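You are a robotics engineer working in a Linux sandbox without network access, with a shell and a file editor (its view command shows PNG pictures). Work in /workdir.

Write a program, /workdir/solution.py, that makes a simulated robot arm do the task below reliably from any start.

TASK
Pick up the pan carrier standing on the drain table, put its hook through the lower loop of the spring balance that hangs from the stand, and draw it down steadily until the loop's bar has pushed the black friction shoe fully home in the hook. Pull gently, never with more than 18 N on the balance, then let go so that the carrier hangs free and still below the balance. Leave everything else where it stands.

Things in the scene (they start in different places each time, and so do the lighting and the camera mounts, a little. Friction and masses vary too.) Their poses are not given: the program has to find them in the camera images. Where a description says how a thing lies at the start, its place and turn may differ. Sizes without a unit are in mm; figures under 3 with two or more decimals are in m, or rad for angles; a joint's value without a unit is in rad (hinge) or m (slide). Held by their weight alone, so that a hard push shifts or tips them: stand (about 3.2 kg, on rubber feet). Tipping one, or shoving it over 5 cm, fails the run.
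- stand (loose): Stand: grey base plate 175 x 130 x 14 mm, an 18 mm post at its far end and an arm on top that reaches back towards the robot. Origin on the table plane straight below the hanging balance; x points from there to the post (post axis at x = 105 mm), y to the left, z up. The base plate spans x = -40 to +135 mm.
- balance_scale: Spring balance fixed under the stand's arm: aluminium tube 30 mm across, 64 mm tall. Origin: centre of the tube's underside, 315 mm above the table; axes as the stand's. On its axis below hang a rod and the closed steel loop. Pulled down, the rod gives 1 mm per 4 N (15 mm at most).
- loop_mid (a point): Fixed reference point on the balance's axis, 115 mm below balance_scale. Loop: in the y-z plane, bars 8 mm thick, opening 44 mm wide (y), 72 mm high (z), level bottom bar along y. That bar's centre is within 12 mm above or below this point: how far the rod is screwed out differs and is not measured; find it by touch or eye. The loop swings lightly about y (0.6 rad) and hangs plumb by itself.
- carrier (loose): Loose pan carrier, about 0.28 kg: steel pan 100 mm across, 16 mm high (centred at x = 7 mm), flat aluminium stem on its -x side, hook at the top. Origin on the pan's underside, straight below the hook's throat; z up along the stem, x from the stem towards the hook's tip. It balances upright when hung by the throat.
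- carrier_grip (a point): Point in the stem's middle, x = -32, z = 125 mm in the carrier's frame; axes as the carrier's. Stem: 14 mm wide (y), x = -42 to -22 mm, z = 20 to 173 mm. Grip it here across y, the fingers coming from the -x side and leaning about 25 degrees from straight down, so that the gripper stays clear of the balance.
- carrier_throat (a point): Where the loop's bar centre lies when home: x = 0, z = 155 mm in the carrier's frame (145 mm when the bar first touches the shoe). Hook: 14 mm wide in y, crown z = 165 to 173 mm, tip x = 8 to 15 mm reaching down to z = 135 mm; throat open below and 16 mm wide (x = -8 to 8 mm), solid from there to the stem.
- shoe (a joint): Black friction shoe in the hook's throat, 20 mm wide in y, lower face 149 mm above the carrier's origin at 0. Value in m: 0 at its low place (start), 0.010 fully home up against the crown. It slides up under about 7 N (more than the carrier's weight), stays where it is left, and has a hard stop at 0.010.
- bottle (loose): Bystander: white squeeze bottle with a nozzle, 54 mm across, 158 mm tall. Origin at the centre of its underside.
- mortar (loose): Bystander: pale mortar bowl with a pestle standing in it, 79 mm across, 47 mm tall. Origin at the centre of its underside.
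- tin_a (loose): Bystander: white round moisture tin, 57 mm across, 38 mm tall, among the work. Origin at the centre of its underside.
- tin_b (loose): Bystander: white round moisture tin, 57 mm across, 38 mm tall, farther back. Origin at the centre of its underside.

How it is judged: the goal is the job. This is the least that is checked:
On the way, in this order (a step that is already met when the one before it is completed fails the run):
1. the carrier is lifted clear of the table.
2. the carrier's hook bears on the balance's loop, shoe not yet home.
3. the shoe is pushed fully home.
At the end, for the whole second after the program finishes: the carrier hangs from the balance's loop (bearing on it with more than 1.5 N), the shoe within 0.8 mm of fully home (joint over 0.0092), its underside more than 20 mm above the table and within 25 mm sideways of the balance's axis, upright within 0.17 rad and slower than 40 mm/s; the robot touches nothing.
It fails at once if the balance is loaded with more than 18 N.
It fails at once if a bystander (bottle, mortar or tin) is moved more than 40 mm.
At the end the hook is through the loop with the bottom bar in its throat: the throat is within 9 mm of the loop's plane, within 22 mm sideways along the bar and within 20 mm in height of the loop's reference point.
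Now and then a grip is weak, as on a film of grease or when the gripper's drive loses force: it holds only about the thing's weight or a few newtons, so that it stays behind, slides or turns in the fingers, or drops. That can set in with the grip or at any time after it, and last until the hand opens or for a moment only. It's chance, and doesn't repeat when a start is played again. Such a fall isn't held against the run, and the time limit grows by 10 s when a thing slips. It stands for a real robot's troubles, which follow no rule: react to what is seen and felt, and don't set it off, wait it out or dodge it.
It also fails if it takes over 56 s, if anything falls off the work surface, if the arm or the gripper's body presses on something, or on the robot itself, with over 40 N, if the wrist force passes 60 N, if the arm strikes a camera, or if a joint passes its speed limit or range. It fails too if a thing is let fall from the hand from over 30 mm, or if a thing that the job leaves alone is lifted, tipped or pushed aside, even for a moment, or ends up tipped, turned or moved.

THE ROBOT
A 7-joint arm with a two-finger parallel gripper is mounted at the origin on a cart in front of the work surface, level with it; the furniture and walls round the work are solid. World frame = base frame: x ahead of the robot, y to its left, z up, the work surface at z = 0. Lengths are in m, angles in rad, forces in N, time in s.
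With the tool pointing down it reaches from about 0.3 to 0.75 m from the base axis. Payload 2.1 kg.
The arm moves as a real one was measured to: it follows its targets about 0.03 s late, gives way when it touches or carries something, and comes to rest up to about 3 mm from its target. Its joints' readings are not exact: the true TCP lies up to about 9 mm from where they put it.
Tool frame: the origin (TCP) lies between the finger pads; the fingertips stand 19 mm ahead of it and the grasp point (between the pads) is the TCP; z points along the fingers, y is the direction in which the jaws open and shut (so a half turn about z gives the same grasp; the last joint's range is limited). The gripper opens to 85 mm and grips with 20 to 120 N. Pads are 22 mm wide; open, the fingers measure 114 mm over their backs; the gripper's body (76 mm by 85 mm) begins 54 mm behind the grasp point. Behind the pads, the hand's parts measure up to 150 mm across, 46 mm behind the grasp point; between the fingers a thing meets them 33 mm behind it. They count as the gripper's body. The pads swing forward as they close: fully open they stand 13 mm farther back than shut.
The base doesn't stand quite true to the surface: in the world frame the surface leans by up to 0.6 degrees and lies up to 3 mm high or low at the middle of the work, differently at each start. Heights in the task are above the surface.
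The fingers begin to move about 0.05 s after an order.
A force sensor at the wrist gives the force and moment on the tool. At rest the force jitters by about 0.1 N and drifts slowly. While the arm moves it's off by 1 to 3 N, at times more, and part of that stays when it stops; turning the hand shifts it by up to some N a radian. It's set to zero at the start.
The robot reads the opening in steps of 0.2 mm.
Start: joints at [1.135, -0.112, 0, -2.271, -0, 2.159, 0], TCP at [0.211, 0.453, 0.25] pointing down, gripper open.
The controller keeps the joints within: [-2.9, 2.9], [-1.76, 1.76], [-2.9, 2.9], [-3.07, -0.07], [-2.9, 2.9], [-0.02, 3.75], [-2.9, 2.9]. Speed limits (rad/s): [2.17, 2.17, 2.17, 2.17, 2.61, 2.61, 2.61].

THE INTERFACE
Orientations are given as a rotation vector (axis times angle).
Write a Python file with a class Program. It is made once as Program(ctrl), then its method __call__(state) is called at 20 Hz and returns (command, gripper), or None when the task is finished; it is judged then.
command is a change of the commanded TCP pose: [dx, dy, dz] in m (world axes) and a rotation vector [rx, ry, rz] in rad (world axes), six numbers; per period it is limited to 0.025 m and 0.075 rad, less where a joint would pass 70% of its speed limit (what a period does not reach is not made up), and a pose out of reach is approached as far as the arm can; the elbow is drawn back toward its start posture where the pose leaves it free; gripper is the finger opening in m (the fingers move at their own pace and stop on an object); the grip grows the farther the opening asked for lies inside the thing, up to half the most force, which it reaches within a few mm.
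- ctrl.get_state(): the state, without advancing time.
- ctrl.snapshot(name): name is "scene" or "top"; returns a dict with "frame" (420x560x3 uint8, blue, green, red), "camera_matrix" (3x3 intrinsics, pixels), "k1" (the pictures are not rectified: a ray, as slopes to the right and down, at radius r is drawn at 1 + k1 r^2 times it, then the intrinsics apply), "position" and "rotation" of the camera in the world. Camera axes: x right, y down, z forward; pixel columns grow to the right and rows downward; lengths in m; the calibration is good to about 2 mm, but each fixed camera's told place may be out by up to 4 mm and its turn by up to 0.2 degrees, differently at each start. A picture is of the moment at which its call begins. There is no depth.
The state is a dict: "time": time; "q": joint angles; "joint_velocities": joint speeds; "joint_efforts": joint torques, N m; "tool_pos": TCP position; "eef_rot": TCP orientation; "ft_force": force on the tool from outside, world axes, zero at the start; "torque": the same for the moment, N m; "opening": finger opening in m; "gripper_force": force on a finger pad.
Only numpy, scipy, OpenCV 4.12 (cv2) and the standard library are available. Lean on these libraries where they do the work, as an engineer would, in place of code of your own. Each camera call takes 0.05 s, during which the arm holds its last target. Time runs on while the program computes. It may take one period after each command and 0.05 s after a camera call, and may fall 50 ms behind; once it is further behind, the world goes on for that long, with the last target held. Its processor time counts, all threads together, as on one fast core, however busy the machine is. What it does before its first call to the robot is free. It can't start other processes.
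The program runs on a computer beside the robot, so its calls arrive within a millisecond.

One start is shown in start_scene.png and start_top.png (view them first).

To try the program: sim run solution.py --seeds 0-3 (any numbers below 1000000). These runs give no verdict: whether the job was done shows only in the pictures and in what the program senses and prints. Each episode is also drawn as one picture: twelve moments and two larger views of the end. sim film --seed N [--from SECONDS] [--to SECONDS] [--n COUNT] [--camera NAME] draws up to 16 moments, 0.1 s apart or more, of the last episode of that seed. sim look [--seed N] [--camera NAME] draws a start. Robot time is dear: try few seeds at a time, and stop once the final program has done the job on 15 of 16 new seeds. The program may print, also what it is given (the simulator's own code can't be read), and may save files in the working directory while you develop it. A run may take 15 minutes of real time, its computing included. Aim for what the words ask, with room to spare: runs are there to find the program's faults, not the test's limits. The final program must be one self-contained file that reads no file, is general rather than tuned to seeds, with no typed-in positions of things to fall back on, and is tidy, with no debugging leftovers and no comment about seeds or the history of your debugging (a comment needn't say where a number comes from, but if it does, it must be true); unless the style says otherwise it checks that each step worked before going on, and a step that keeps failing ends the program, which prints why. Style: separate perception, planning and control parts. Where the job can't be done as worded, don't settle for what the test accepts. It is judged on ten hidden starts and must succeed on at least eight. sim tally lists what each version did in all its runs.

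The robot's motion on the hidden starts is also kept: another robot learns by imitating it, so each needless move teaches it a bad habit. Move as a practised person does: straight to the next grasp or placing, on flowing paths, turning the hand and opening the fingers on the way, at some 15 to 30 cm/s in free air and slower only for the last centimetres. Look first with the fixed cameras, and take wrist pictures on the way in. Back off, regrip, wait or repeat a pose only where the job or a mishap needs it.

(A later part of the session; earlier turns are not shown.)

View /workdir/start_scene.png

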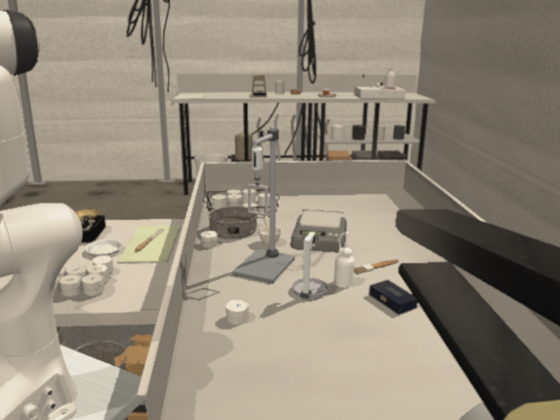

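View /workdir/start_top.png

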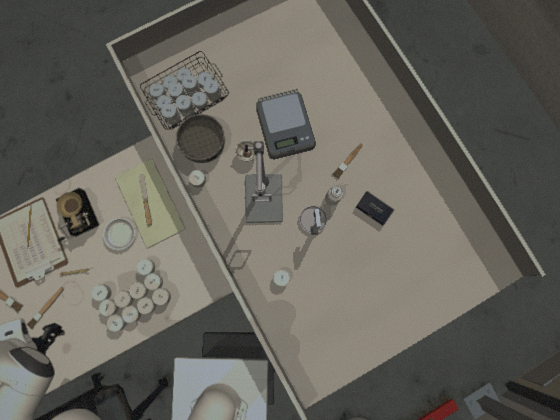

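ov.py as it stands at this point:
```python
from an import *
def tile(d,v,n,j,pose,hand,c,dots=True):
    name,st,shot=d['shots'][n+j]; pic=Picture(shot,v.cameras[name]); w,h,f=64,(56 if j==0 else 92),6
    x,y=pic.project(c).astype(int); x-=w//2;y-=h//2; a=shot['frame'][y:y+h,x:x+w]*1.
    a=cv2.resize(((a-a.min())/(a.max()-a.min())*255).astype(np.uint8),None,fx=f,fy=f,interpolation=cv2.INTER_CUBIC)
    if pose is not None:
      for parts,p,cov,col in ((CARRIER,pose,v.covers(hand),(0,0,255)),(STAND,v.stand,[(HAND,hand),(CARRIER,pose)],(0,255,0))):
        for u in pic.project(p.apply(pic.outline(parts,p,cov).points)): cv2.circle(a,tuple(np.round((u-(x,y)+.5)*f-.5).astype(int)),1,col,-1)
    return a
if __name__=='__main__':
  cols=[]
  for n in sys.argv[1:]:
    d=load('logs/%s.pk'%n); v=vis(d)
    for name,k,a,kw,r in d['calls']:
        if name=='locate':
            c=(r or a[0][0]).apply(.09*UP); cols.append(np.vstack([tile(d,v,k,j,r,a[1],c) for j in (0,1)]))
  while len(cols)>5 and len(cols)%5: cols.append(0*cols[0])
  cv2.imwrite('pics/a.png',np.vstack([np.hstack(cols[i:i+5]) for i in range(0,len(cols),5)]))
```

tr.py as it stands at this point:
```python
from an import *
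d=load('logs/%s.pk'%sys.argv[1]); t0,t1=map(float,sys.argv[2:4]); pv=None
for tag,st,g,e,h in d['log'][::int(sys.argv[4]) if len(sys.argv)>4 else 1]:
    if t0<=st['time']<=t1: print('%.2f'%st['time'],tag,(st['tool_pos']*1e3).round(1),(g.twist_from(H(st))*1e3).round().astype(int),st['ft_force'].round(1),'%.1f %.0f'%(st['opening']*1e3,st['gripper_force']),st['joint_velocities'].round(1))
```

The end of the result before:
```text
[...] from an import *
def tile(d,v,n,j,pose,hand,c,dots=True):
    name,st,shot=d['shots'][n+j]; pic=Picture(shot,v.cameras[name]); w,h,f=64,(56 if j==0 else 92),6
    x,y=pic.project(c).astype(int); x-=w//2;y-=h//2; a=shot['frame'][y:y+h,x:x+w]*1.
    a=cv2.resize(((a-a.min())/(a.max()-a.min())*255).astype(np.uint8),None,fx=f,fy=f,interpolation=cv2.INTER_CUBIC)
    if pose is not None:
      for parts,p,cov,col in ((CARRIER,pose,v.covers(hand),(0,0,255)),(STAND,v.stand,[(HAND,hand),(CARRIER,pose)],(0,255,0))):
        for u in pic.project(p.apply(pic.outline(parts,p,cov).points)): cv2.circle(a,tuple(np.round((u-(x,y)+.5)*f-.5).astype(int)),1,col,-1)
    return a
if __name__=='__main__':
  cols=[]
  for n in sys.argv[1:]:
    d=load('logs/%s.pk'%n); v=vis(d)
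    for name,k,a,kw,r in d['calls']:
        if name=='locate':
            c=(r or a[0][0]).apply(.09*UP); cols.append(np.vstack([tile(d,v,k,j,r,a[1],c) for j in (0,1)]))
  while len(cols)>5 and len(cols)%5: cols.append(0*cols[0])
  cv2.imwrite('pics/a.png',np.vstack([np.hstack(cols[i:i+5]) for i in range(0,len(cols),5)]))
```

```bash
cd /workdir && sed -n 335,620p solution.py
```

```bash
cd /workdir && python3 ov.py 117730; python3 an.py 5; python3 tr.py 202506 6 26 5
```

View /workdir/pics/a.png

```text
        return outline

    def support(self, outline, pose, shifts=np.zeros((1, 3))):
        """Mean edge evidence for the body at `pose` plus each of the world `shifts`."""
        points, _, normals, polarity = self.draw(outline, pose)
        strength = self.edge_strength(self.project(points[:, None] + shifts), normals, polarity)
        return strength.sum(0) / max(len(points), 20)

    def match(self, outline, pose, reach):
        """For each sample: world point, pixels per metre across the edge, miss in pixels, and weight."""
        points, pixels, normals, polarity = self.draw(outline, pose)
        offsets = np.linspace(-reach, reach, 21)
        strength = self.edge_strength(pixels[:, None] + offsets[:, None] * normals[:, None], normals, polarity)
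        before, middle, after = strength[:, :-2], strength[:, 1:-1], strength[:, 2:]
        merit = middle * ((middle > before) & (middle >= after)) * (1 - (offsets[1:-1] / reach) ** 2) ** 2
        best = np.arange(len(points)), merit.argmax(1)
        bend = np.maximum(2 * middle[best] - before[best] - after[best], 1e-6)
        fraction = np.clip((after[best] - before[best]) / (2 * bend), -0.5, 0.5)
        miss = offsets[1:-1][best[1]] + fraction * (offsets[1] - offsets[0])
        slopes = ((self.project(points[:, None] + MM * np.eye(3)) - pixels[:, None]) * normals[:, None]).sum(2) / MM
        return points, slopes, miss, merit[best]


# ---------------------------------------------------------------- perception: fitting

EDGE_NOISE = 1.2                                        # pixels
CAMERA_SPREAD = np.r_[[2.5 * MM] * 3, [0.002] * 3]
STANDING_SPREAD = np.array([0.05, 0.05, 2.5 * MM, 0.005, 0.005, 0.5])


class Body:
    """A shape whose pose is being fitted; it is expected within `spread` of where it starts."""

    def __init__(self, parts, pose, spread, covers=()):
        self.parts, self.pose, self.expected, self.spread, self.covers = parts, pose, pose, spread, covers

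    def outline(self, picture):
        return picture.outline(self.parts, self.pose, self.covers)

    def support(self, pictures):
        return np.mean([picture.support(self.outline(picture), self.pose) for picture in pictures])


def fit(bodies, pictures, reaches, told_cameras=None):
    """Gauss-Newton on the edge misses. Given `told_cameras`, the cameras' poses are corrected too."""
    outlines = [[body.outline(picture) for picture in pictures] for body in bodies]
    adjusted = list(zip(pictures, told_cameras or []))
    prior = np.concatenate([body.spread for body in bodies] + [CAMERA_SPREAD for _ in adjusted]) ** -2.0
    for reach in reaches:
        drift = [body.pose.twist_from(body.expected) for body in bodies]
        drift += [picture.camera.twist_from(told) for picture, told in adjusted]
        normal, pull = np.diag(prior), -prior * np.concatenate(drift)
        for i, body in enumerate(bodies):
            for j, picture in enumerate(pictures):
                points, slopes, miss, weight = picture.match(outlines[i][j], body.pose, reach)
                jacobian = np.zeros((len(points), len(drift), 6))
                jacobian[:, i] = np.hstack([slopes, np.cross(points - body.pose.p, slopes)])
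                if adjusted:
                    jacobian[:, len(bodies) + j] = -np.hstack([slopes, np.cross(points - picture.camera.p, slopes)])
                jacobian = jacobian.reshape(len(points), len(prior))
                weighted = jacobian.T * weight / EDGE_NOISE ** 2
                normal, pull = normal + weighted @ jacobian, pull + weighted @ miss
        steps = np.linalg.solve(normal, pull).reshape(-1, 6)
        for body, step in zip(bodies, steps):
            body.pose = body.pose.moved(step)
        for (picture, _), step in zip(adjusted, steps[len(bodies):]):
            picture.camera = picture.camera.moved(step)


# ---------------------------------------------------------------- perception: searching

class LevelMap:
    """Edge evidence of the overhead picture, by edge direction, on a level grid over the arm's reach."""
    CELL, DIRECTIONS, MARGIN = 4 * MM, 12, 39
    X, Y = np.arange(0.12, 1.0, CELL), np.arange(-0.85, 0.5, CELL)

    def __init__(self, picture, height):
        self.eye, self.height = picture.camera.p, height
        cells = grid(self.X, self.Y, [height]).reshape(len(self.X), len(self.Y), 3)
        where = picture.project(cells).astype(np.float32)
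        gx, gy = (cv2.remap(g, where, None, cv2.INTER_LINEAR) for g in picture.gradients)
        steps = (unit(np.gradient(where, axis=axis)) for axis in (0, 1))
        wx, wy = (gx * step[..., :1] + gy * step[..., 1:] for step in steps)
        xx, yy, xy = (np.einsum("ijk,ijk->ij", a, b) / 3 for a, b in ((wx, wx), (wy, wy), (wx, wy)))
        size, angle = np.sqrt(xx + yy), np.arctan2(2 * xy, xx - yy) / 2
        strength = size / (size + picture.EDGE_CONTRAST / 2)
        alignments = (np.cos(angle - np.float32(k * np.pi / self.DIRECTIONS)) ** 2 for k in range(self.DIRECTIONS))
        self.layers = [cv2.blur(strength * a * a * a, (2, 2)) for a in alignments]

    def score(self, offsets, normals):
        """Evidence, at each cell, for a flat figure with edges at `offsets` from that cell."""
        total = np.zeros((len(self.X) - 2 * self.MARGIN, len(self.Y) - 2 * self.MARGIN), np.float32)
        directions = np.round(np.arctan2(normals[:, 1], normals[:, 0]) * self.DIRECTIONS / np.pi).astype(int)
        for (i, j), k in zip(np.ceil(offsets[:, :2] / self.CELL).astype(int) + self.MARGIN, directions):
            total += self.layers[k % self.DIRECTIONS][i:i + total.shape[0], j:j + total.shape[1]]
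        return total / len(offsets)

    def outline_score(self, outline, yaw):
        turn = rotation(yaw * UP)
        return self.score(outline.points @ turn.T, np.cross(outline.tangents, UP) @ turn.T)

    def peaks(self, score, count):
        """Cells and table places of the best separate maxima."""
        tops = np.argwhere(score == cv2.dilate(score, np.ones((7, 7))))
        best = tops[np.argsort(-score[tuple(tops.T)])[:count]]
        return [((i, j), np.array([self.X[i + self.MARGIN], self.Y[j + self.MARGIN], 0.0])) for i, j in best]

    def circles(self, radii, height, count):
        """Table places below the best supported sets of concentric level circles at `height`."""
        scale = (self.eye[2] - self.height) / (self.eye[2] - height)
        angle = np.linspace(0, 2 * np.pi, 48, endpoint=False)[:, None]
        radial = np.cos(angle) * AHEAD + np.sin(angle) * LEFT
        score = sum(self.score(scale * radius * radial, radial) for radius in radii)
        below_eye = self.eye * (1, 1, 0)
        return [below_eye + (place - below_eye) / scale for _, place in self.peaks(score, count)]


NEARBY = grid(spread_over(3 * MM, 3 * MM), spread_over(3 * MM, 3 * MM), [0])


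def best_shift(pictures, outlines, pose, shifts, doubt=0.0):
    """Support, less `doubt`, and pose at the best of `shifts`."""
    support = np.mean([picture.support(outline, pose, shifts) for picture, outline in zip(pictures, outlines)], 0)
    support = support - doubt
    return support.max(), pose.shifted(shifts[support.argmax()])


def ranked(guesses):
    return [pose for _, pose in sorted(guesses, key=lambda guess: -guess[0])]


def best_fit(parts, guesses, pictures):
    bodies = [Body(parts, guess, STANDING_SPREAD) for guess in guesses]
    for body in bodies:
        fit([body], pictures, (3, 2, 1.5))
    return max(bodies, key=lambda body: body.support(pictures))


def find_stand(table, top):
    """Search the overhead picture for the base plate together with the arm above it."""
    arm_level = LevelMap(top, 400 * MM)
    plate, arm = outline_of(STAND[:1], 10 * UP)[::2], outline_of(STAND[3:6], 10 * UP)
    arm = arm[np.abs(arm.tangents[:, 2]) < 0.5]
    yaws = spread_over(0.8, 0.05)
    scores = np.array([table.outline_score(plate, yaw) + arm_level.outline_score(arm, yaw) for yaw in yaws])
    guesses = [Pose.upright(place, yaws[scores[:, i, j].argmax()]) for (i, j), place in table.peaks(scores.max(0), 4)]
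    return best_fit(STAND, guesses, [top])


def find_carrier(table, pictures, yaw_range):
    """Search for the pan's circle, then for the stem's bearing round it."""
    pan, guesses = CARRIER[0], []
    centres = table.circles((pan.radius, pan.floor_radius), pan.length, 3)
    for sector in spread_over(yaw_range, 0.6):
        outlines = [picture.outline(CARRIER, Pose.upright(centres[0], sector))[::2] for picture in pictures]
        for centre, yaw in product(centres, sector + spread_over(0.225, 0.15)):
            pose = Pose.upright(centre - rotation(yaw * UP) @ pan.start, yaw)
            guesses.append(best_shift(pictures, outlines, pose, NEARBY))
    rough = best_fit(CARRIER, ranked(guesses)[:2], pictures).pose
    outlines, centre = [picture.outline(CARRIER, rough) for picture in pictures], rough.apply(pan.start)
    turned = [Pose.upright(centre - rotation(yaw * UP) @ pan.start, yaw) for yaw in rough.yaw + spread_over(0.3, 0.05)]
    shifts = grid(*[spread_over(3 * MM, 1.5 * MM)] * 2, spread_over(2 * MM, 2 * MM))
    return best_fit(CARRIER, ranked(best_shift(pictures, outlines, pose, shifts) for pose in turned)[:2], pictures)


def find_tall_things(table, pictures, known):
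    """Places of the round bystanders, other than those that show themselves to be low tins with a plain lid."""
    top, places = pictures[0], []
    shifts = grid(spread_over(12 * MM, 2 * MM), spread_over(12 * MM, 2 * MM), [0])
    for place in table.circles(np.arange(14, 40, 4) * MM, 60 * MM, 16):
        if all(np.linalg.norm((place - other)[:2]) > 90 * MM for other in known + places):
            pose = Pose.upright(place, 0)
            support, pose = best_shift(pictures, [picture.outline(TIN, pose) for picture in pictures], pose, shifts)
            if support - top.support(top.outline(LID, pose), pose)[0] < 0.22:
                places.append(place)
    return places

def find_loop(stand, side):
    """Pose of the loop's bottom bar: plumb below the rod, at the best supported height."""
    middle = Pose.upright(stand.apply(290 * MM * UP) - 90 * MM * UP, stand.yaw)
    outline = side.outline(LOOP, middle, [(STAND, stand)])
    return best_shift([side], [outline], middle, grid([0], [0], spread_over(15 * MM, 0.5 * MM)))[1]


def align_camera(picture, body):
    """Pan and tilt a camera by a few pixels to where the body's edges are best supported."""
    shifts = grid(spread_over(7, 1), spread_over(7, 1))
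    _, pixels, normals, polarity = picture.draw(body.outline(picture), body.pose)
    support = picture.edge_strength(pixels[:, None] + shifts, normals, polarity).sum(0)
    right, down = shifts[support.argmax()] / picture.focal
    picture.camera = picture.camera.moved(np.r_[0, 0, 0, picture.camera.R @ (down, -right, 0)])


class Vision:
    """The layout as first seen, and later looks at the carrier through the cameras as corrected then."""
    SEEN = 0.23             # least support of a thing that is found
    NOD_EVIDENCE = 0.03     # extra support needed to believe that the carrier has turned

    def __init__(self, ctrl):
        self.ctrl = ctrl
        pictures = top, side = [Picture(shot) for shot in [ctrl.snapshot("top"), ctrl.snapshot("scene")]]
        told = [top.camera, side.camera]
        table = LevelMap(top, 15 * MM)
        stand = find_stand(table, top)
        align_camera(side, stand)
        fit([stand], pictures, (3, 2, 1.5), told)
        carrier = find_carrier(table, pictures, 1.8)
        fit([stand, carrier], pictures, (3, 2, 2, 1.5, 1.5), told)
        for name, support in (("stand", stand.support(pictures)), ("carrier", carrier.support([top]))):
            if support < self.SEEN:
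                raise GiveUp(f"the {name} can't be found in the pictures")
        self.stand, self.loop = stand.pose, find_loop(stand.pose, side)
        self.carrier = Pose.upright(carrier.pose.p, carrier.pose.yaw)
        self.tall_things = find_tall_things(table, pictures, [self.carrier.p, self.stand.p, self.stand.apply(0.08 * AHEAD)])
        self.backgrounds = {"top": top, "scene": side}
        for picture in pictures:
            picture.erase(CARRIER, carrier.pose)

    def pictures(self, names=("top", "scene")):
        shots = [(self.ctrl.snapshot(name), self.backgrounds[name]) for name in names]
        return [Picture(shot, background.camera).keep_new_edges(background) for shot, background in shots]

    def covers(self, hand):
        return [(STAND, self.stand), (HAND, hand)]

    def slipped(self, carrier, hand):
        """A quick side look: has the carrier plainly lagged behind `carrier`, or turned in the fingers?"""
        side, = self.pictures(["scene"])
        outline = side.outline(CARRIER, carrier, self.covers(hand))
        across = spread_over(12 * MM, 2 * MM)[:, None, None] * side.camera.R[:, 0]

        def support(pitches, sinks):
            shifts = (across - sinks[:, None] * UP).reshape(-1, 3)
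            return max(side.support(outline, carrier.pitched(pitch, GRIP), shifts).max() for pitch in pitches)

        in_place, sunk = spread_over(9 * MM, 1.5 * MM), np.arange(12 * MM, carrier.p[2] + 10 * MM, 1.5 * MM)
        astray = max(support([0, 0.08], sunk), support([0.16, 0.24, 0.32], np.r_[in_place, sunk]))
        return astray > max(1.1 * support([-0.04, 0, 0.04], in_place), self.SEEN)

    def refit(self, guess, hand, pictures, tilt):
        """The carrier's pose fitted from `guess`, whose attitude is trusted to about `tilt`."""
        body = Body(CARRIER, guess, np.array([6 * MM, 6 * MM, 6 * MM, tilt, tilt, 0.015]), self.covers(hand))
        fit([body], pictures, (2.5, 2, 1.5, 1.5))
        return body.pose

    def search_near(self, guess, hand, pictures):
        """Best pose of a carrier that may have sunk or nodded, from `guess`, in the fingers."""
        outlines = [picture.outline(CARRIER, guess, self.covers(hand)) for picture in pictures]
        sparse = [outline[::3] for outline in outlines]
        heights = np.arange(12 * MM, -np.clip(guess.p[2] + 6 * MM, 12 * MM, 66 * MM), -3 * MM)
        shifts = grid(spread_over(12 * MM, 3 * MM), spread_over(9 * MM, 3 * MM), heights) @ rotation(guess.yaw * UP).T
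        doubt = 0.03 * (shifts[:, :2] ** 2).sum(1) / (12 * MM) ** 2
        fine = grid(*[spread_over(3 * MM, 1.5 * MM)] * 3)

        def settle(start, tilt):
            pose = self.refit(best_shift(pictures, outlines, start, fine)[1], hand, pictures, tilt)
            return best_shift(pictures, outlines, pose, np.zeros((1, 3)))

        support, unturned = settle(best_shift(pictures, sparse, guess, shifts, doubt)[1], 0.008)
        nods = np.arange(-0.16, 0.42, 0.08) - guess.pitch
        starts = ranked(best_shift(pictures, sparse, guess.pitched(nod, GRIP), shifts, doubt) for nod in nods)
        return ranked([(support + self.NOD_EVIDENCE, unturned)] + [settle(start, 0.03) for start in starts[:2]])[0]

    def locate(self, guesses, hand, anywhere=False):
        """The carrier near one of `guesses`, or standing `anywhere` on the table; None if it isn't seen."""
        pictures = self.pictures()
        poses = [self.search_near(guess, hand, pictures) for guess in guesses]
        if anywhere:
            poses.append(find_carrier(LevelMap(pictures[0], 15 * MM), pictures, 3.0).pose)
        supports = [np.prod([picture.support(picture.outline(CARRIER, pose, self.covers(hand)), pose)
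                             for picture in pictures]) ** 0.5 for pose in poses]
        self.last=Body(CARRIER,poses[np.argmax(supports)],None,self.covers(hand))
        return poses[np.argmax(supports)] if max(supports) > self.SEEN else None

    def track(self, carrier, hand):
        return self.refit(carrier, hand, self.pictures(), 0.02)


# ---------------------------------------------------------------- planning: arm model

LINKS = [(0, 0.333, 0), (0, 0, -1), (0, 0.316, 1), (0.0825, 0, 1), (-0.0825, 0.384, -1), (0, 0, 1), (0.088, 0, 1)]
TOOL_LENGTH = 0.2614
JOINT_LOW = np.array([-2.9, -1.76, -2.9, -3.07, -2.9, -0.02, -2.9])
JOINT_HIGH = np.array([2.9, 1.76, 2.9, -0.07, 2.9, 3.75, 2.9])
JOINT_PACE = 0.55 * np.array([2.17, 2.17, 2.17, 2.17, 2.61, 2.61, 2.61])
ELBOW_RETURN = 0.95     # rate, per second, at which the controller draws joint 3 back to zero
```

```text
117730 T20.5 spd 0.71 j5@4.3 q4 -2.86 wt -1.8 | d[-0.6  1.3 -8.2] p0.171 s0.32,0.27 | d[  6.3  -1.1 -17.8] p0.001 s0.46,0.39 | d[-4.6  3.7 -8. ] p0.002 s0.39,0.25 | d[  1.3   0.1 -12. ] p0.001 s0.35,0.26 | d[10.3  1.  -5.3] p-0.002 s0.36,0.27 | d[ 2.   0.2 -0.2] p-0.001 s0.36,0.31 | touch 148.7 plateau 8.0 end 13.2 max 12.7 | v [21 26 14 15 22]
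628935 T17.9 spd 0.42 j2@3.8 q4 -2.76 wt -2.2 | d[ 0.3  5.  -0.6] p0.003 s0.50,0.52 | d[ 3.7  2.1 17.8] p-0.156 s0.42,0.50 | d[0.  1.6 1. ] p-0.004 s0.43,0.49 | d[-0.2  1.6 -2.6] p0.008 s0.40,0.47 | touch 147.2 plateau 7.2 end 11.1 max 12.7 | v [24  6 15  0  8  7  9]
360057 T18.7 spd 0.46 j5@4.0 q4 -2.77 wt -1.8 | d[-2.7 -1.1  0.2] p-0.001 s0.43,0.43 | d[ 8.1  2.9 13. ] p-0.153 s0.36,0.43 | d[2.6 3.1 0.9] p0.001 s0.33,0.44 | d[ 3.5  0.6 -2. ] p-0.003 s0.36,0.42 | touch 136.8 plateau 4.9 end 22.7 max 12.7 | v [ 9 25 47  3 12 16 27  8 23 26 10 24 24]
202506 T24.3 spd 0.52 j5@3.7 q4 -2.77 wt -1.9 | d[-1.5  2.2  0.8] p0.002 s0.36,0.35 | d[ 0.9 -2.3  0.6] p-0.001 s0.39,0.45 | d[-0.2  2.  -0.2] p0.002 s0.36,0.35 | d[ 0.6 -0.9 -1.4] p0.020 s0.34,0.36 | touch 137.4 plateau 0.1 end 24.6 max 14.7 | v [7 7 5]
389383 T17.4 spd 0.44 j2@3.7 q4 -2.76 wt -1.7 | d[-0.6  4.   3.2] p0.000 s0.44,0.47 | d[ 2.2  1.1 -2. ] p-0.005 s0.46,0.40 | d[-5.9  2.  -3.3] p0.002 s0.39,0.36 | touch 130.0 plateau 6.9 end 29.2 max 14.7 | v [32 11 18 14]
6.07 carry.follow [ 561.2 -154.8  212.1] [ 7 14  0 -2 -2 20] [-0.7 -0.1 -1.8] 13.3 59 [ 0.1  0.1  0.3  0.1 -0.1  0.   0.2]
6.32 carry.follow [ 581.3 -107.5  211. ] [ 5 11  0  0 -1 15] [ 0.5 -0.5 -2.8] 13.3 59 [ 0.1  0.1  0.2  0.1 -0.1 -0.   0.2]
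6.57 carry.follow [593.8 -78.3 211.1] [2 7 0 1 2 9] [-0.2 -0.9 -1.8] 13.3 59 [ 0.   0.1  0.1  0.1 -0.1  0.   0.1]
6.82 carry.hold [598.4 -67.  211.1] [0 1 0 0 1 3] [-0.6 -0.9 -2.7] 13.3 59 [ 0. -0.  0.  0. -0. -0. -0.]
7.33 hook_on.follow [599.1 -66.3 211.2] [ 5 -1 -1  0 -1  1] [-1.  -0.9 -2.3] 13.3 59 [-0.   0.   0.   0.1  0.   0.  -0. ]
7.58 hook_on.follow [621.6 -70.1 209.9] [9 0 0 3 1 3] [ 0.1 -0.9 -2.9] 13.3 59 [-0.   0.4  0.   0.5  0.  -0.1 -0. ]
7.83 hook_on.follow [649.2 -70.9 210.1] [ 7 -1 -1  1  0  1] [-0.5 -0.6 -2.3] 13.3 59 [-0.   0.2  0.   0.4  0.  -0.1  0. ]
8.07 hook_on.sink [666.8 -72.2 204.3] [-1  0 -2  0 -3  0] [ 0.9 -0.8 -2.6] 13.3 59 [-0.   0.1  0.   0.1  0.  -0.  -0. ]
8.32 hook_on.draw_down [665.7 -72.  198.3] [ 0  0 -3  0 -2  0] [-0.5 -0.4 -1.9] 13.3 59 [-0.   0.   0.  -0.   0.   0.1 -0. ]
8.57 hook_on.draw_down [666.  -72.  189.8] [ 0  0 -2  0 -1  0] [-0.2 -0.6 -2.5] 13.3 59 [-0.   0.   0.  -0.   0.   0.1 -0. ]
8.82 hook_on.draw_down [666.9 -72.  187.4] [-1  0 -4  0  4  0] [-0.5 -0.3  2.3] 13.3 59 [-0.  0.  0. -0. -0.  0. -0.]
9.07 hook_on.draw_down [667.2 -72.  186.1] [-1  0 -7 -1  6  0] [-0.4 -0.4  6.1] 13.3 60 [-0.  0.  0. -0. -0.  0.  0.]
9.32 hook_on.draw_down [667.3 -71.9 184.9] [-1  0 -9 -1  6  0] [-0.7 -0.7  9.7] 13.3 60 [-0.  0.  0. -0. -0.  0. -0.]
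9.57 hook_on.draw_down [667.  -72.  184.4] [ -1   0 -10   0   5  -2] [-0.6 -0.4 11.4] 13.3 61 [-0.  0.  0. -0. -0. -0. -0.]
9.82 recover.halt [666.8 -72.  184.1] [ -1   0 -10   1   5  -1] [-0.6 -0.5 12.3] 13.3 61 [-0.  0.  0.  0. -0. -0.  0.]
10.28 recover.ease_off [666.9 -72.  184.8] [0 0 4 0 1 0] [-0.3 -0.6  9.7] 13.3 61 [-0. -0.  0. -0. -0. -0.  0.]
10.53 recover.ease_off [665.1 -71.9 186.9] [ 2  0  7 -1 -6  0] [-0.2 -0.5  3.9] 13.3 60 [-0. -0.  0.  0. -0. -0.  0.]
10.78 recover.ease_off [665.3 -71.9 187.7] [ 1  0  9 -1 -5  0] [-0.4 -0.5  1.5] 13.3 60 [-0.  0.  0.  0. -0. -0.  0.]
11.03 recover.put_back [665.9 -72.  189.1] [ 1  0 13  0 -4  0] [ 0.1 -0.6 -2.9] 13.3 59 [-0.  -0.   0.   0.  -0.  -0.1  0. ]
11.28 recover.put_back [659.6 -71.7 208.2] [-9  1  1 -1 -3  0] [ 1.4 -0.6 -0.5] 13.3 59 [-0.  -0.3  0.  -0.3  0.  -0.  -0. ]
11.53 recover.put_back [633.4 -69.8 207.1] [-6  0  3  0 -4  2] [ 0.3 -0.8 -2.5] 13.3 59 [-0.  -0.2  0.  -0.3  0.   0.1 -0. ]
11.78 recover.put_back [611.1 -69.  210. ] [-5  1  0  2 -3  1] [-0.2 -1.1 -1.8] 13.3 59 [-0.  -0.2  0.  -0.3  0.   0.1 -0.1]
12.03 recover.put_back [599.3 -67.7 209.7] [ 0 -1  0  1  0 -2] [-0.5 -0.4 -2.5] 13.3 59 [-0. -0. -0. -0.  0.  0. -0.]
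12.28 recover.put_back [596.2 -79.  209.8] [ -5 -11   1  -1   1 -12] [ 0.6  1.  -2. ] 13.3 59 [-0.1 -0.1 -0.1 -0.1  0.1 -0.  -0.1]
12.53 recover.put_back [ 577.2 -124.4  211.1] [ -7 -16   0   0   0 -20] [ 0.2 -0.3 -1.8] 13.3 59 [-0.2 -0.1 -0.2 -0.1  0.2 -0.  -0.3]
12.78 recover.put_back [ 555.1 -178.9  211.7] [ -6 -15   0   1   2 -20] [-0.6 -1.5 -1.7] 13.3 59 [-0.2 -0.  -0.2 -0.   0.2 -0.  -0.2]
13.03 recover.put_back [ 536.1 -223.8  210.9] [ -3  -9  -5   1   1 -13] [-1.1 -0.7 -2. ] 13.3 59 [-0.2  0.  -0.1 -0.   0.2  0.  -0.2]
13.28 recover.put_back [ 526.6 -246.2  188.7] [  0  -4 -11  -2  -3  -6] [-0.6 -2.  -1.2] 13.3 59 [-0.1  0.4  0.  -0.   0.5  0.4 -0.4]
13.53 recover.put_back [ 526.1 -250.8  159.1] [-1 -1 -3  1  0 -2] [-0.1 -0.7 -3.2] 13.3 59 [-0.1  0.1  0.2  0.   0.3  0.1 -0.2]
13.78 recover.put_back [ 525.2 -252.1  153.1] [ 0  0 -3 -1  1 -1] [-0.6 -1.1 -2.3] 13.3 59 [-0.1  0.   0.1 -0.   0.   0.  -0. ]
14.03 recover.put_back [ 525.2 -251.7  145.1] [ 0 -1 -3  0  0  0] [-0.4 -0.8 -2.4] 13.3 59 [-0.1  0.1  0.1  0.   0.1  0.1 -0.1]
14.28 recover.put_back [ 524.9 -252.   137.8] [ 0  0 -3  0  0  0] [-0.4 -0.7 -2.4] 13.3 59 [-0.1  0.1  0.1  0.   0.1  0.1 -0.1]
14.53 recover.put_back [ 525.2 -252.2  130.2] [ 0  0 -3  0  0  0] [-0.5 -1.  -2.4] 13.3 59 [-0.1  0.1  0.1  0.   0.1  0.1 -0.1]
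14.78 recover.open [ 526.4 -252.8  127.8] [-1  1 -3  1  5  1] [-0.3 -0.8  0.5] 19.2 0 [-0.1  0.   0.1 -0.   0.  -0.   0. ]
15.22 pick_up.follow [ 526.7 -252.9  126.7] [-1  0  2  2  4  0] [-0.4 -0.8 -0.1] 56.0 0 [-0.  -0.   0.   0.  -0.1  0.   0.1]
15.47 pick_up.close [ 526.5 -253.3  130.6] [-1  0 -1  1  1 -1] [-0.7 -0.6  0.8] 56.0 0 [-0. -0. -0.  0. -0. -0.  0.]
15.72 pick_up.close [ 525.7 -252.9  129.9] [ 0  0  0  0 -1  0] [-0.7 -0.5  0.1] 20.2 0 [-0. -0.  0. -0. -0.  0.  0.]
15.97 carry.follow [ 526.  -252.8  130.9] [ 0  0 10  0 -1  0] [-0.7 -0.7 -3.9] 13.3 62 [-0.  -0.1 -0.  -0.  -0.2 -0.1  0.2]
16.27 carry.follow [ 525.8 -252.   174.8] [ 1  1  7 -2  3  1] [-0.5 -1.  -1.7] 13.3 62 [ 0.  -0.3 -0.1 -0.  -0.2 -0.3  0.2]
16.52 carry.follow [ 529.2 -242.5  202.8] [4 8 4 1 0 9] [-0.6 -2.4 -1.9] 13.3 62 [ 0.1 -0.3  0.   0.1 -0.2 -0.3  0.2]
16.77 carry.follow [ 544.2 -202.9  211.6] [ 7 17  1 -1 -4 19] [ 0.5 -2.8 -3. ] 13.3 62 [ 0.2  0.   0.2 -0.  -0.2 -0.   0.3]
17.02 carry.follow [ 565.6 -145.6  211.8] [ 8 15  0 -1 -2 19] [-1.  -0.6 -2.5] 13.3 62 [ 0.2  0.1  0.1  0.1 -0.2  0.   0.3]
17.27 carry.follow [ 584.9 -100.1  211.2] [ 4 10  0 -1  0 14] [-0.2 -0.2 -3.2] 13.3 62 [ 0.2  0.1  0.1  0.1 -0.1 -0.   0.2]
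17.52 carry.follow [595.5 -74.5 211. ] [2 5 0 0 2 7] [-0.3 -0.8 -2.9] 13.3 62 [ 0.1  0.1  0.   0.1 -0.1 -0.   0.1]
17.77 carry.hold [598.6 -66.4 211.1] [0 1 0 0 1 2] [-0.4 -0.7 -2.3] 13.3 62 [ 0. -0. -0.  0. -0. -0.  0.]
18.25 hook_on.follow [600.6 -66.9 211.5] [ 8 -1  0  0  0  2] [-1.7 -0.8 -2.9] 13.3 62 [ 0.   0.1 -0.1  0.1 -0.  -0.  -0. ]
18.50 hook_on.follow [627.3 -70.  210.7] [8 0 1 0 1 0] [-0.5 -0.8 -2.5] 13.3 62 [ 0.1  0.3 -0.1  0.4 -0.1 -0.1  0.1]
18.75 hook_on.follow [652.  -70.7 210.5] [ 4  0 -2 -1  0  0] [-0.2 -0.5 -1.5] 13.3 62 [ 0.1  0.2 -0.1  0.3 -0.  -0.1  0. ]
19.00 hook_on.sink [659.2 -71.6 202.1] [-1  0 -1 -1 -6  0] [-0.4 -0.7 -3. ] 13.3 62 [ 0.   0.  -0.  -0.  -0.   0.1  0. ]
19.25 hook_on.draw_down [658.3 -71.4 195.8] [ 0  0 -2  0 -2  0] [-0.  -0.6 -2.1] 13.3 62 [ 0.   0.1 -0.  -0.  -0.   0.1  0. ]
19.50 hook_on.draw_down [658.6 -71.5 188. ] [ 0  0 -2  1 -1  0] [-0.2 -0.6 -2.4] 13.3 62 [ 0.   0.  -0.  -0.  -0.   0.1 -0. ]
19.75 hook_on.draw_down [658.6 -71.5 181.9] [ 0  0 -1  1  0  1] [-0.3 -0.7 -2.7] 13.3 62 [ 0.  0. -0. -0. -0.  0. -0.]
20.00 hook_on.draw_down [658.5 -71.3 178.5] [ 0  0 -1  0  0  1] [-0.1 -0.6 -2. ] 13.3 62 [ 0.  0. -0. -0.  0.  0. -0.]
20.25 hook_on.draw_down [659.4 -71.4 177.2] [-1  0 -4  0  4  1] [-0.6 -0.6  1.6] 13.3 62 [ 0.  0. -0. -0.  0.  0. -0.]
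20.50 hook_on.draw_down [659.9 -71.4 175.7] [-1  0 -7  1  5  0] [-0.5 -0.7  5.5] 13.3 62 [ 0.  0. -0. -0.  0.  0. -0.]
20.75 hook_on.draw_down [659.1 -71.4 171.7] [-1  0 -7  0  2  0] [-0.5 -0.4  5.2] 13.3 62 [ 0.  0. -0. -0.  0.  0. -0.]
21.00 hook_on.draw_down [658.8 -71.4 167.7] [ 0  0 -7  0  1  0] [-0.2 -0.5  5.4] 13.3 62 [ 0.  0. -0. -0.  0.  0. -0.]
21.25 hook_on.draw_down [659.3 -71.4 165.3] [-1  0 -8  0  3  0] [-0.5 -0.3  7.6] 13.3 63 [ 0.  0. -0. -0.  0.  0. -0.]
21.50 hook_on.draw_down [659.3 -71.4 164.8] [-1  0 -8  0  3  0] [-0.4 -0.3  9.2] 13.3 63 [ 0.  0. -0. -0.  0. -0. -0.]
21.75 let_go.ease_off [659.2 -71.4 164.4] [-1  0 -6  0  2  0] [-0.3 -0.4 10.2] 13.3 63 [ 0. -0. -0.  0.  0.  0. -0.]
22.00 let_go.ease_off [658.1 -71.3 166.5] [ 0  0 -3  0 -2  0] [-0.3 -0.4  4.1] 13.3 63 [ 0.  -0.  -0.   0.   0.  -0.1 -0. ]
22.25 let_go.ease_off [657.4 -71.3 167.4] [ 1  0 -2 -1 -5  0] [-0.1 -0.6  1.6] 13.3 62 [ 0. -0. -0. -0.  0.  0. -0.]
22.50 let_go.open [657.4 -71.3 167.6] [ 1  0 -2 -1 -4  0] [-0.5 -0.6  0.1] 19.2 0 [ 0.  0. -0. -0.  0.  0. -0.]
22.75 let_go.follow [657.1 -71.4 167.7] [-4  0  4  0  0  0] [ 0.2 -0.4 -0.3] 55.4 0 [ 0. -0. -0. -0.  0. -0. -0.]
23.00 let_go.follow [638.5 -70.  185.3] [-10   0   8   1   2   0] [-0.3 -1.   0.3] 56.0 0 [-0.  -0.6 -0.  -0.4  0.1 -0.2 -0. ]
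23.25 let_go.follow [611.8 -68.3 206.8] [-3  0  2  0  0  0] [-0.8 -1.1  0.5] 56.0 0 [-0.  -0.2 -0.  -0.2  0.  -0.  -0. ]
23.50 finish.wait_until_still [604.1 -68.3 213.1] [0 0 0 0 0 0] [-0.4 -0.7  0.5] 56.0 0 [ 0.  -0.1 -0.  -0.   0.  -0.  -0. ]
```

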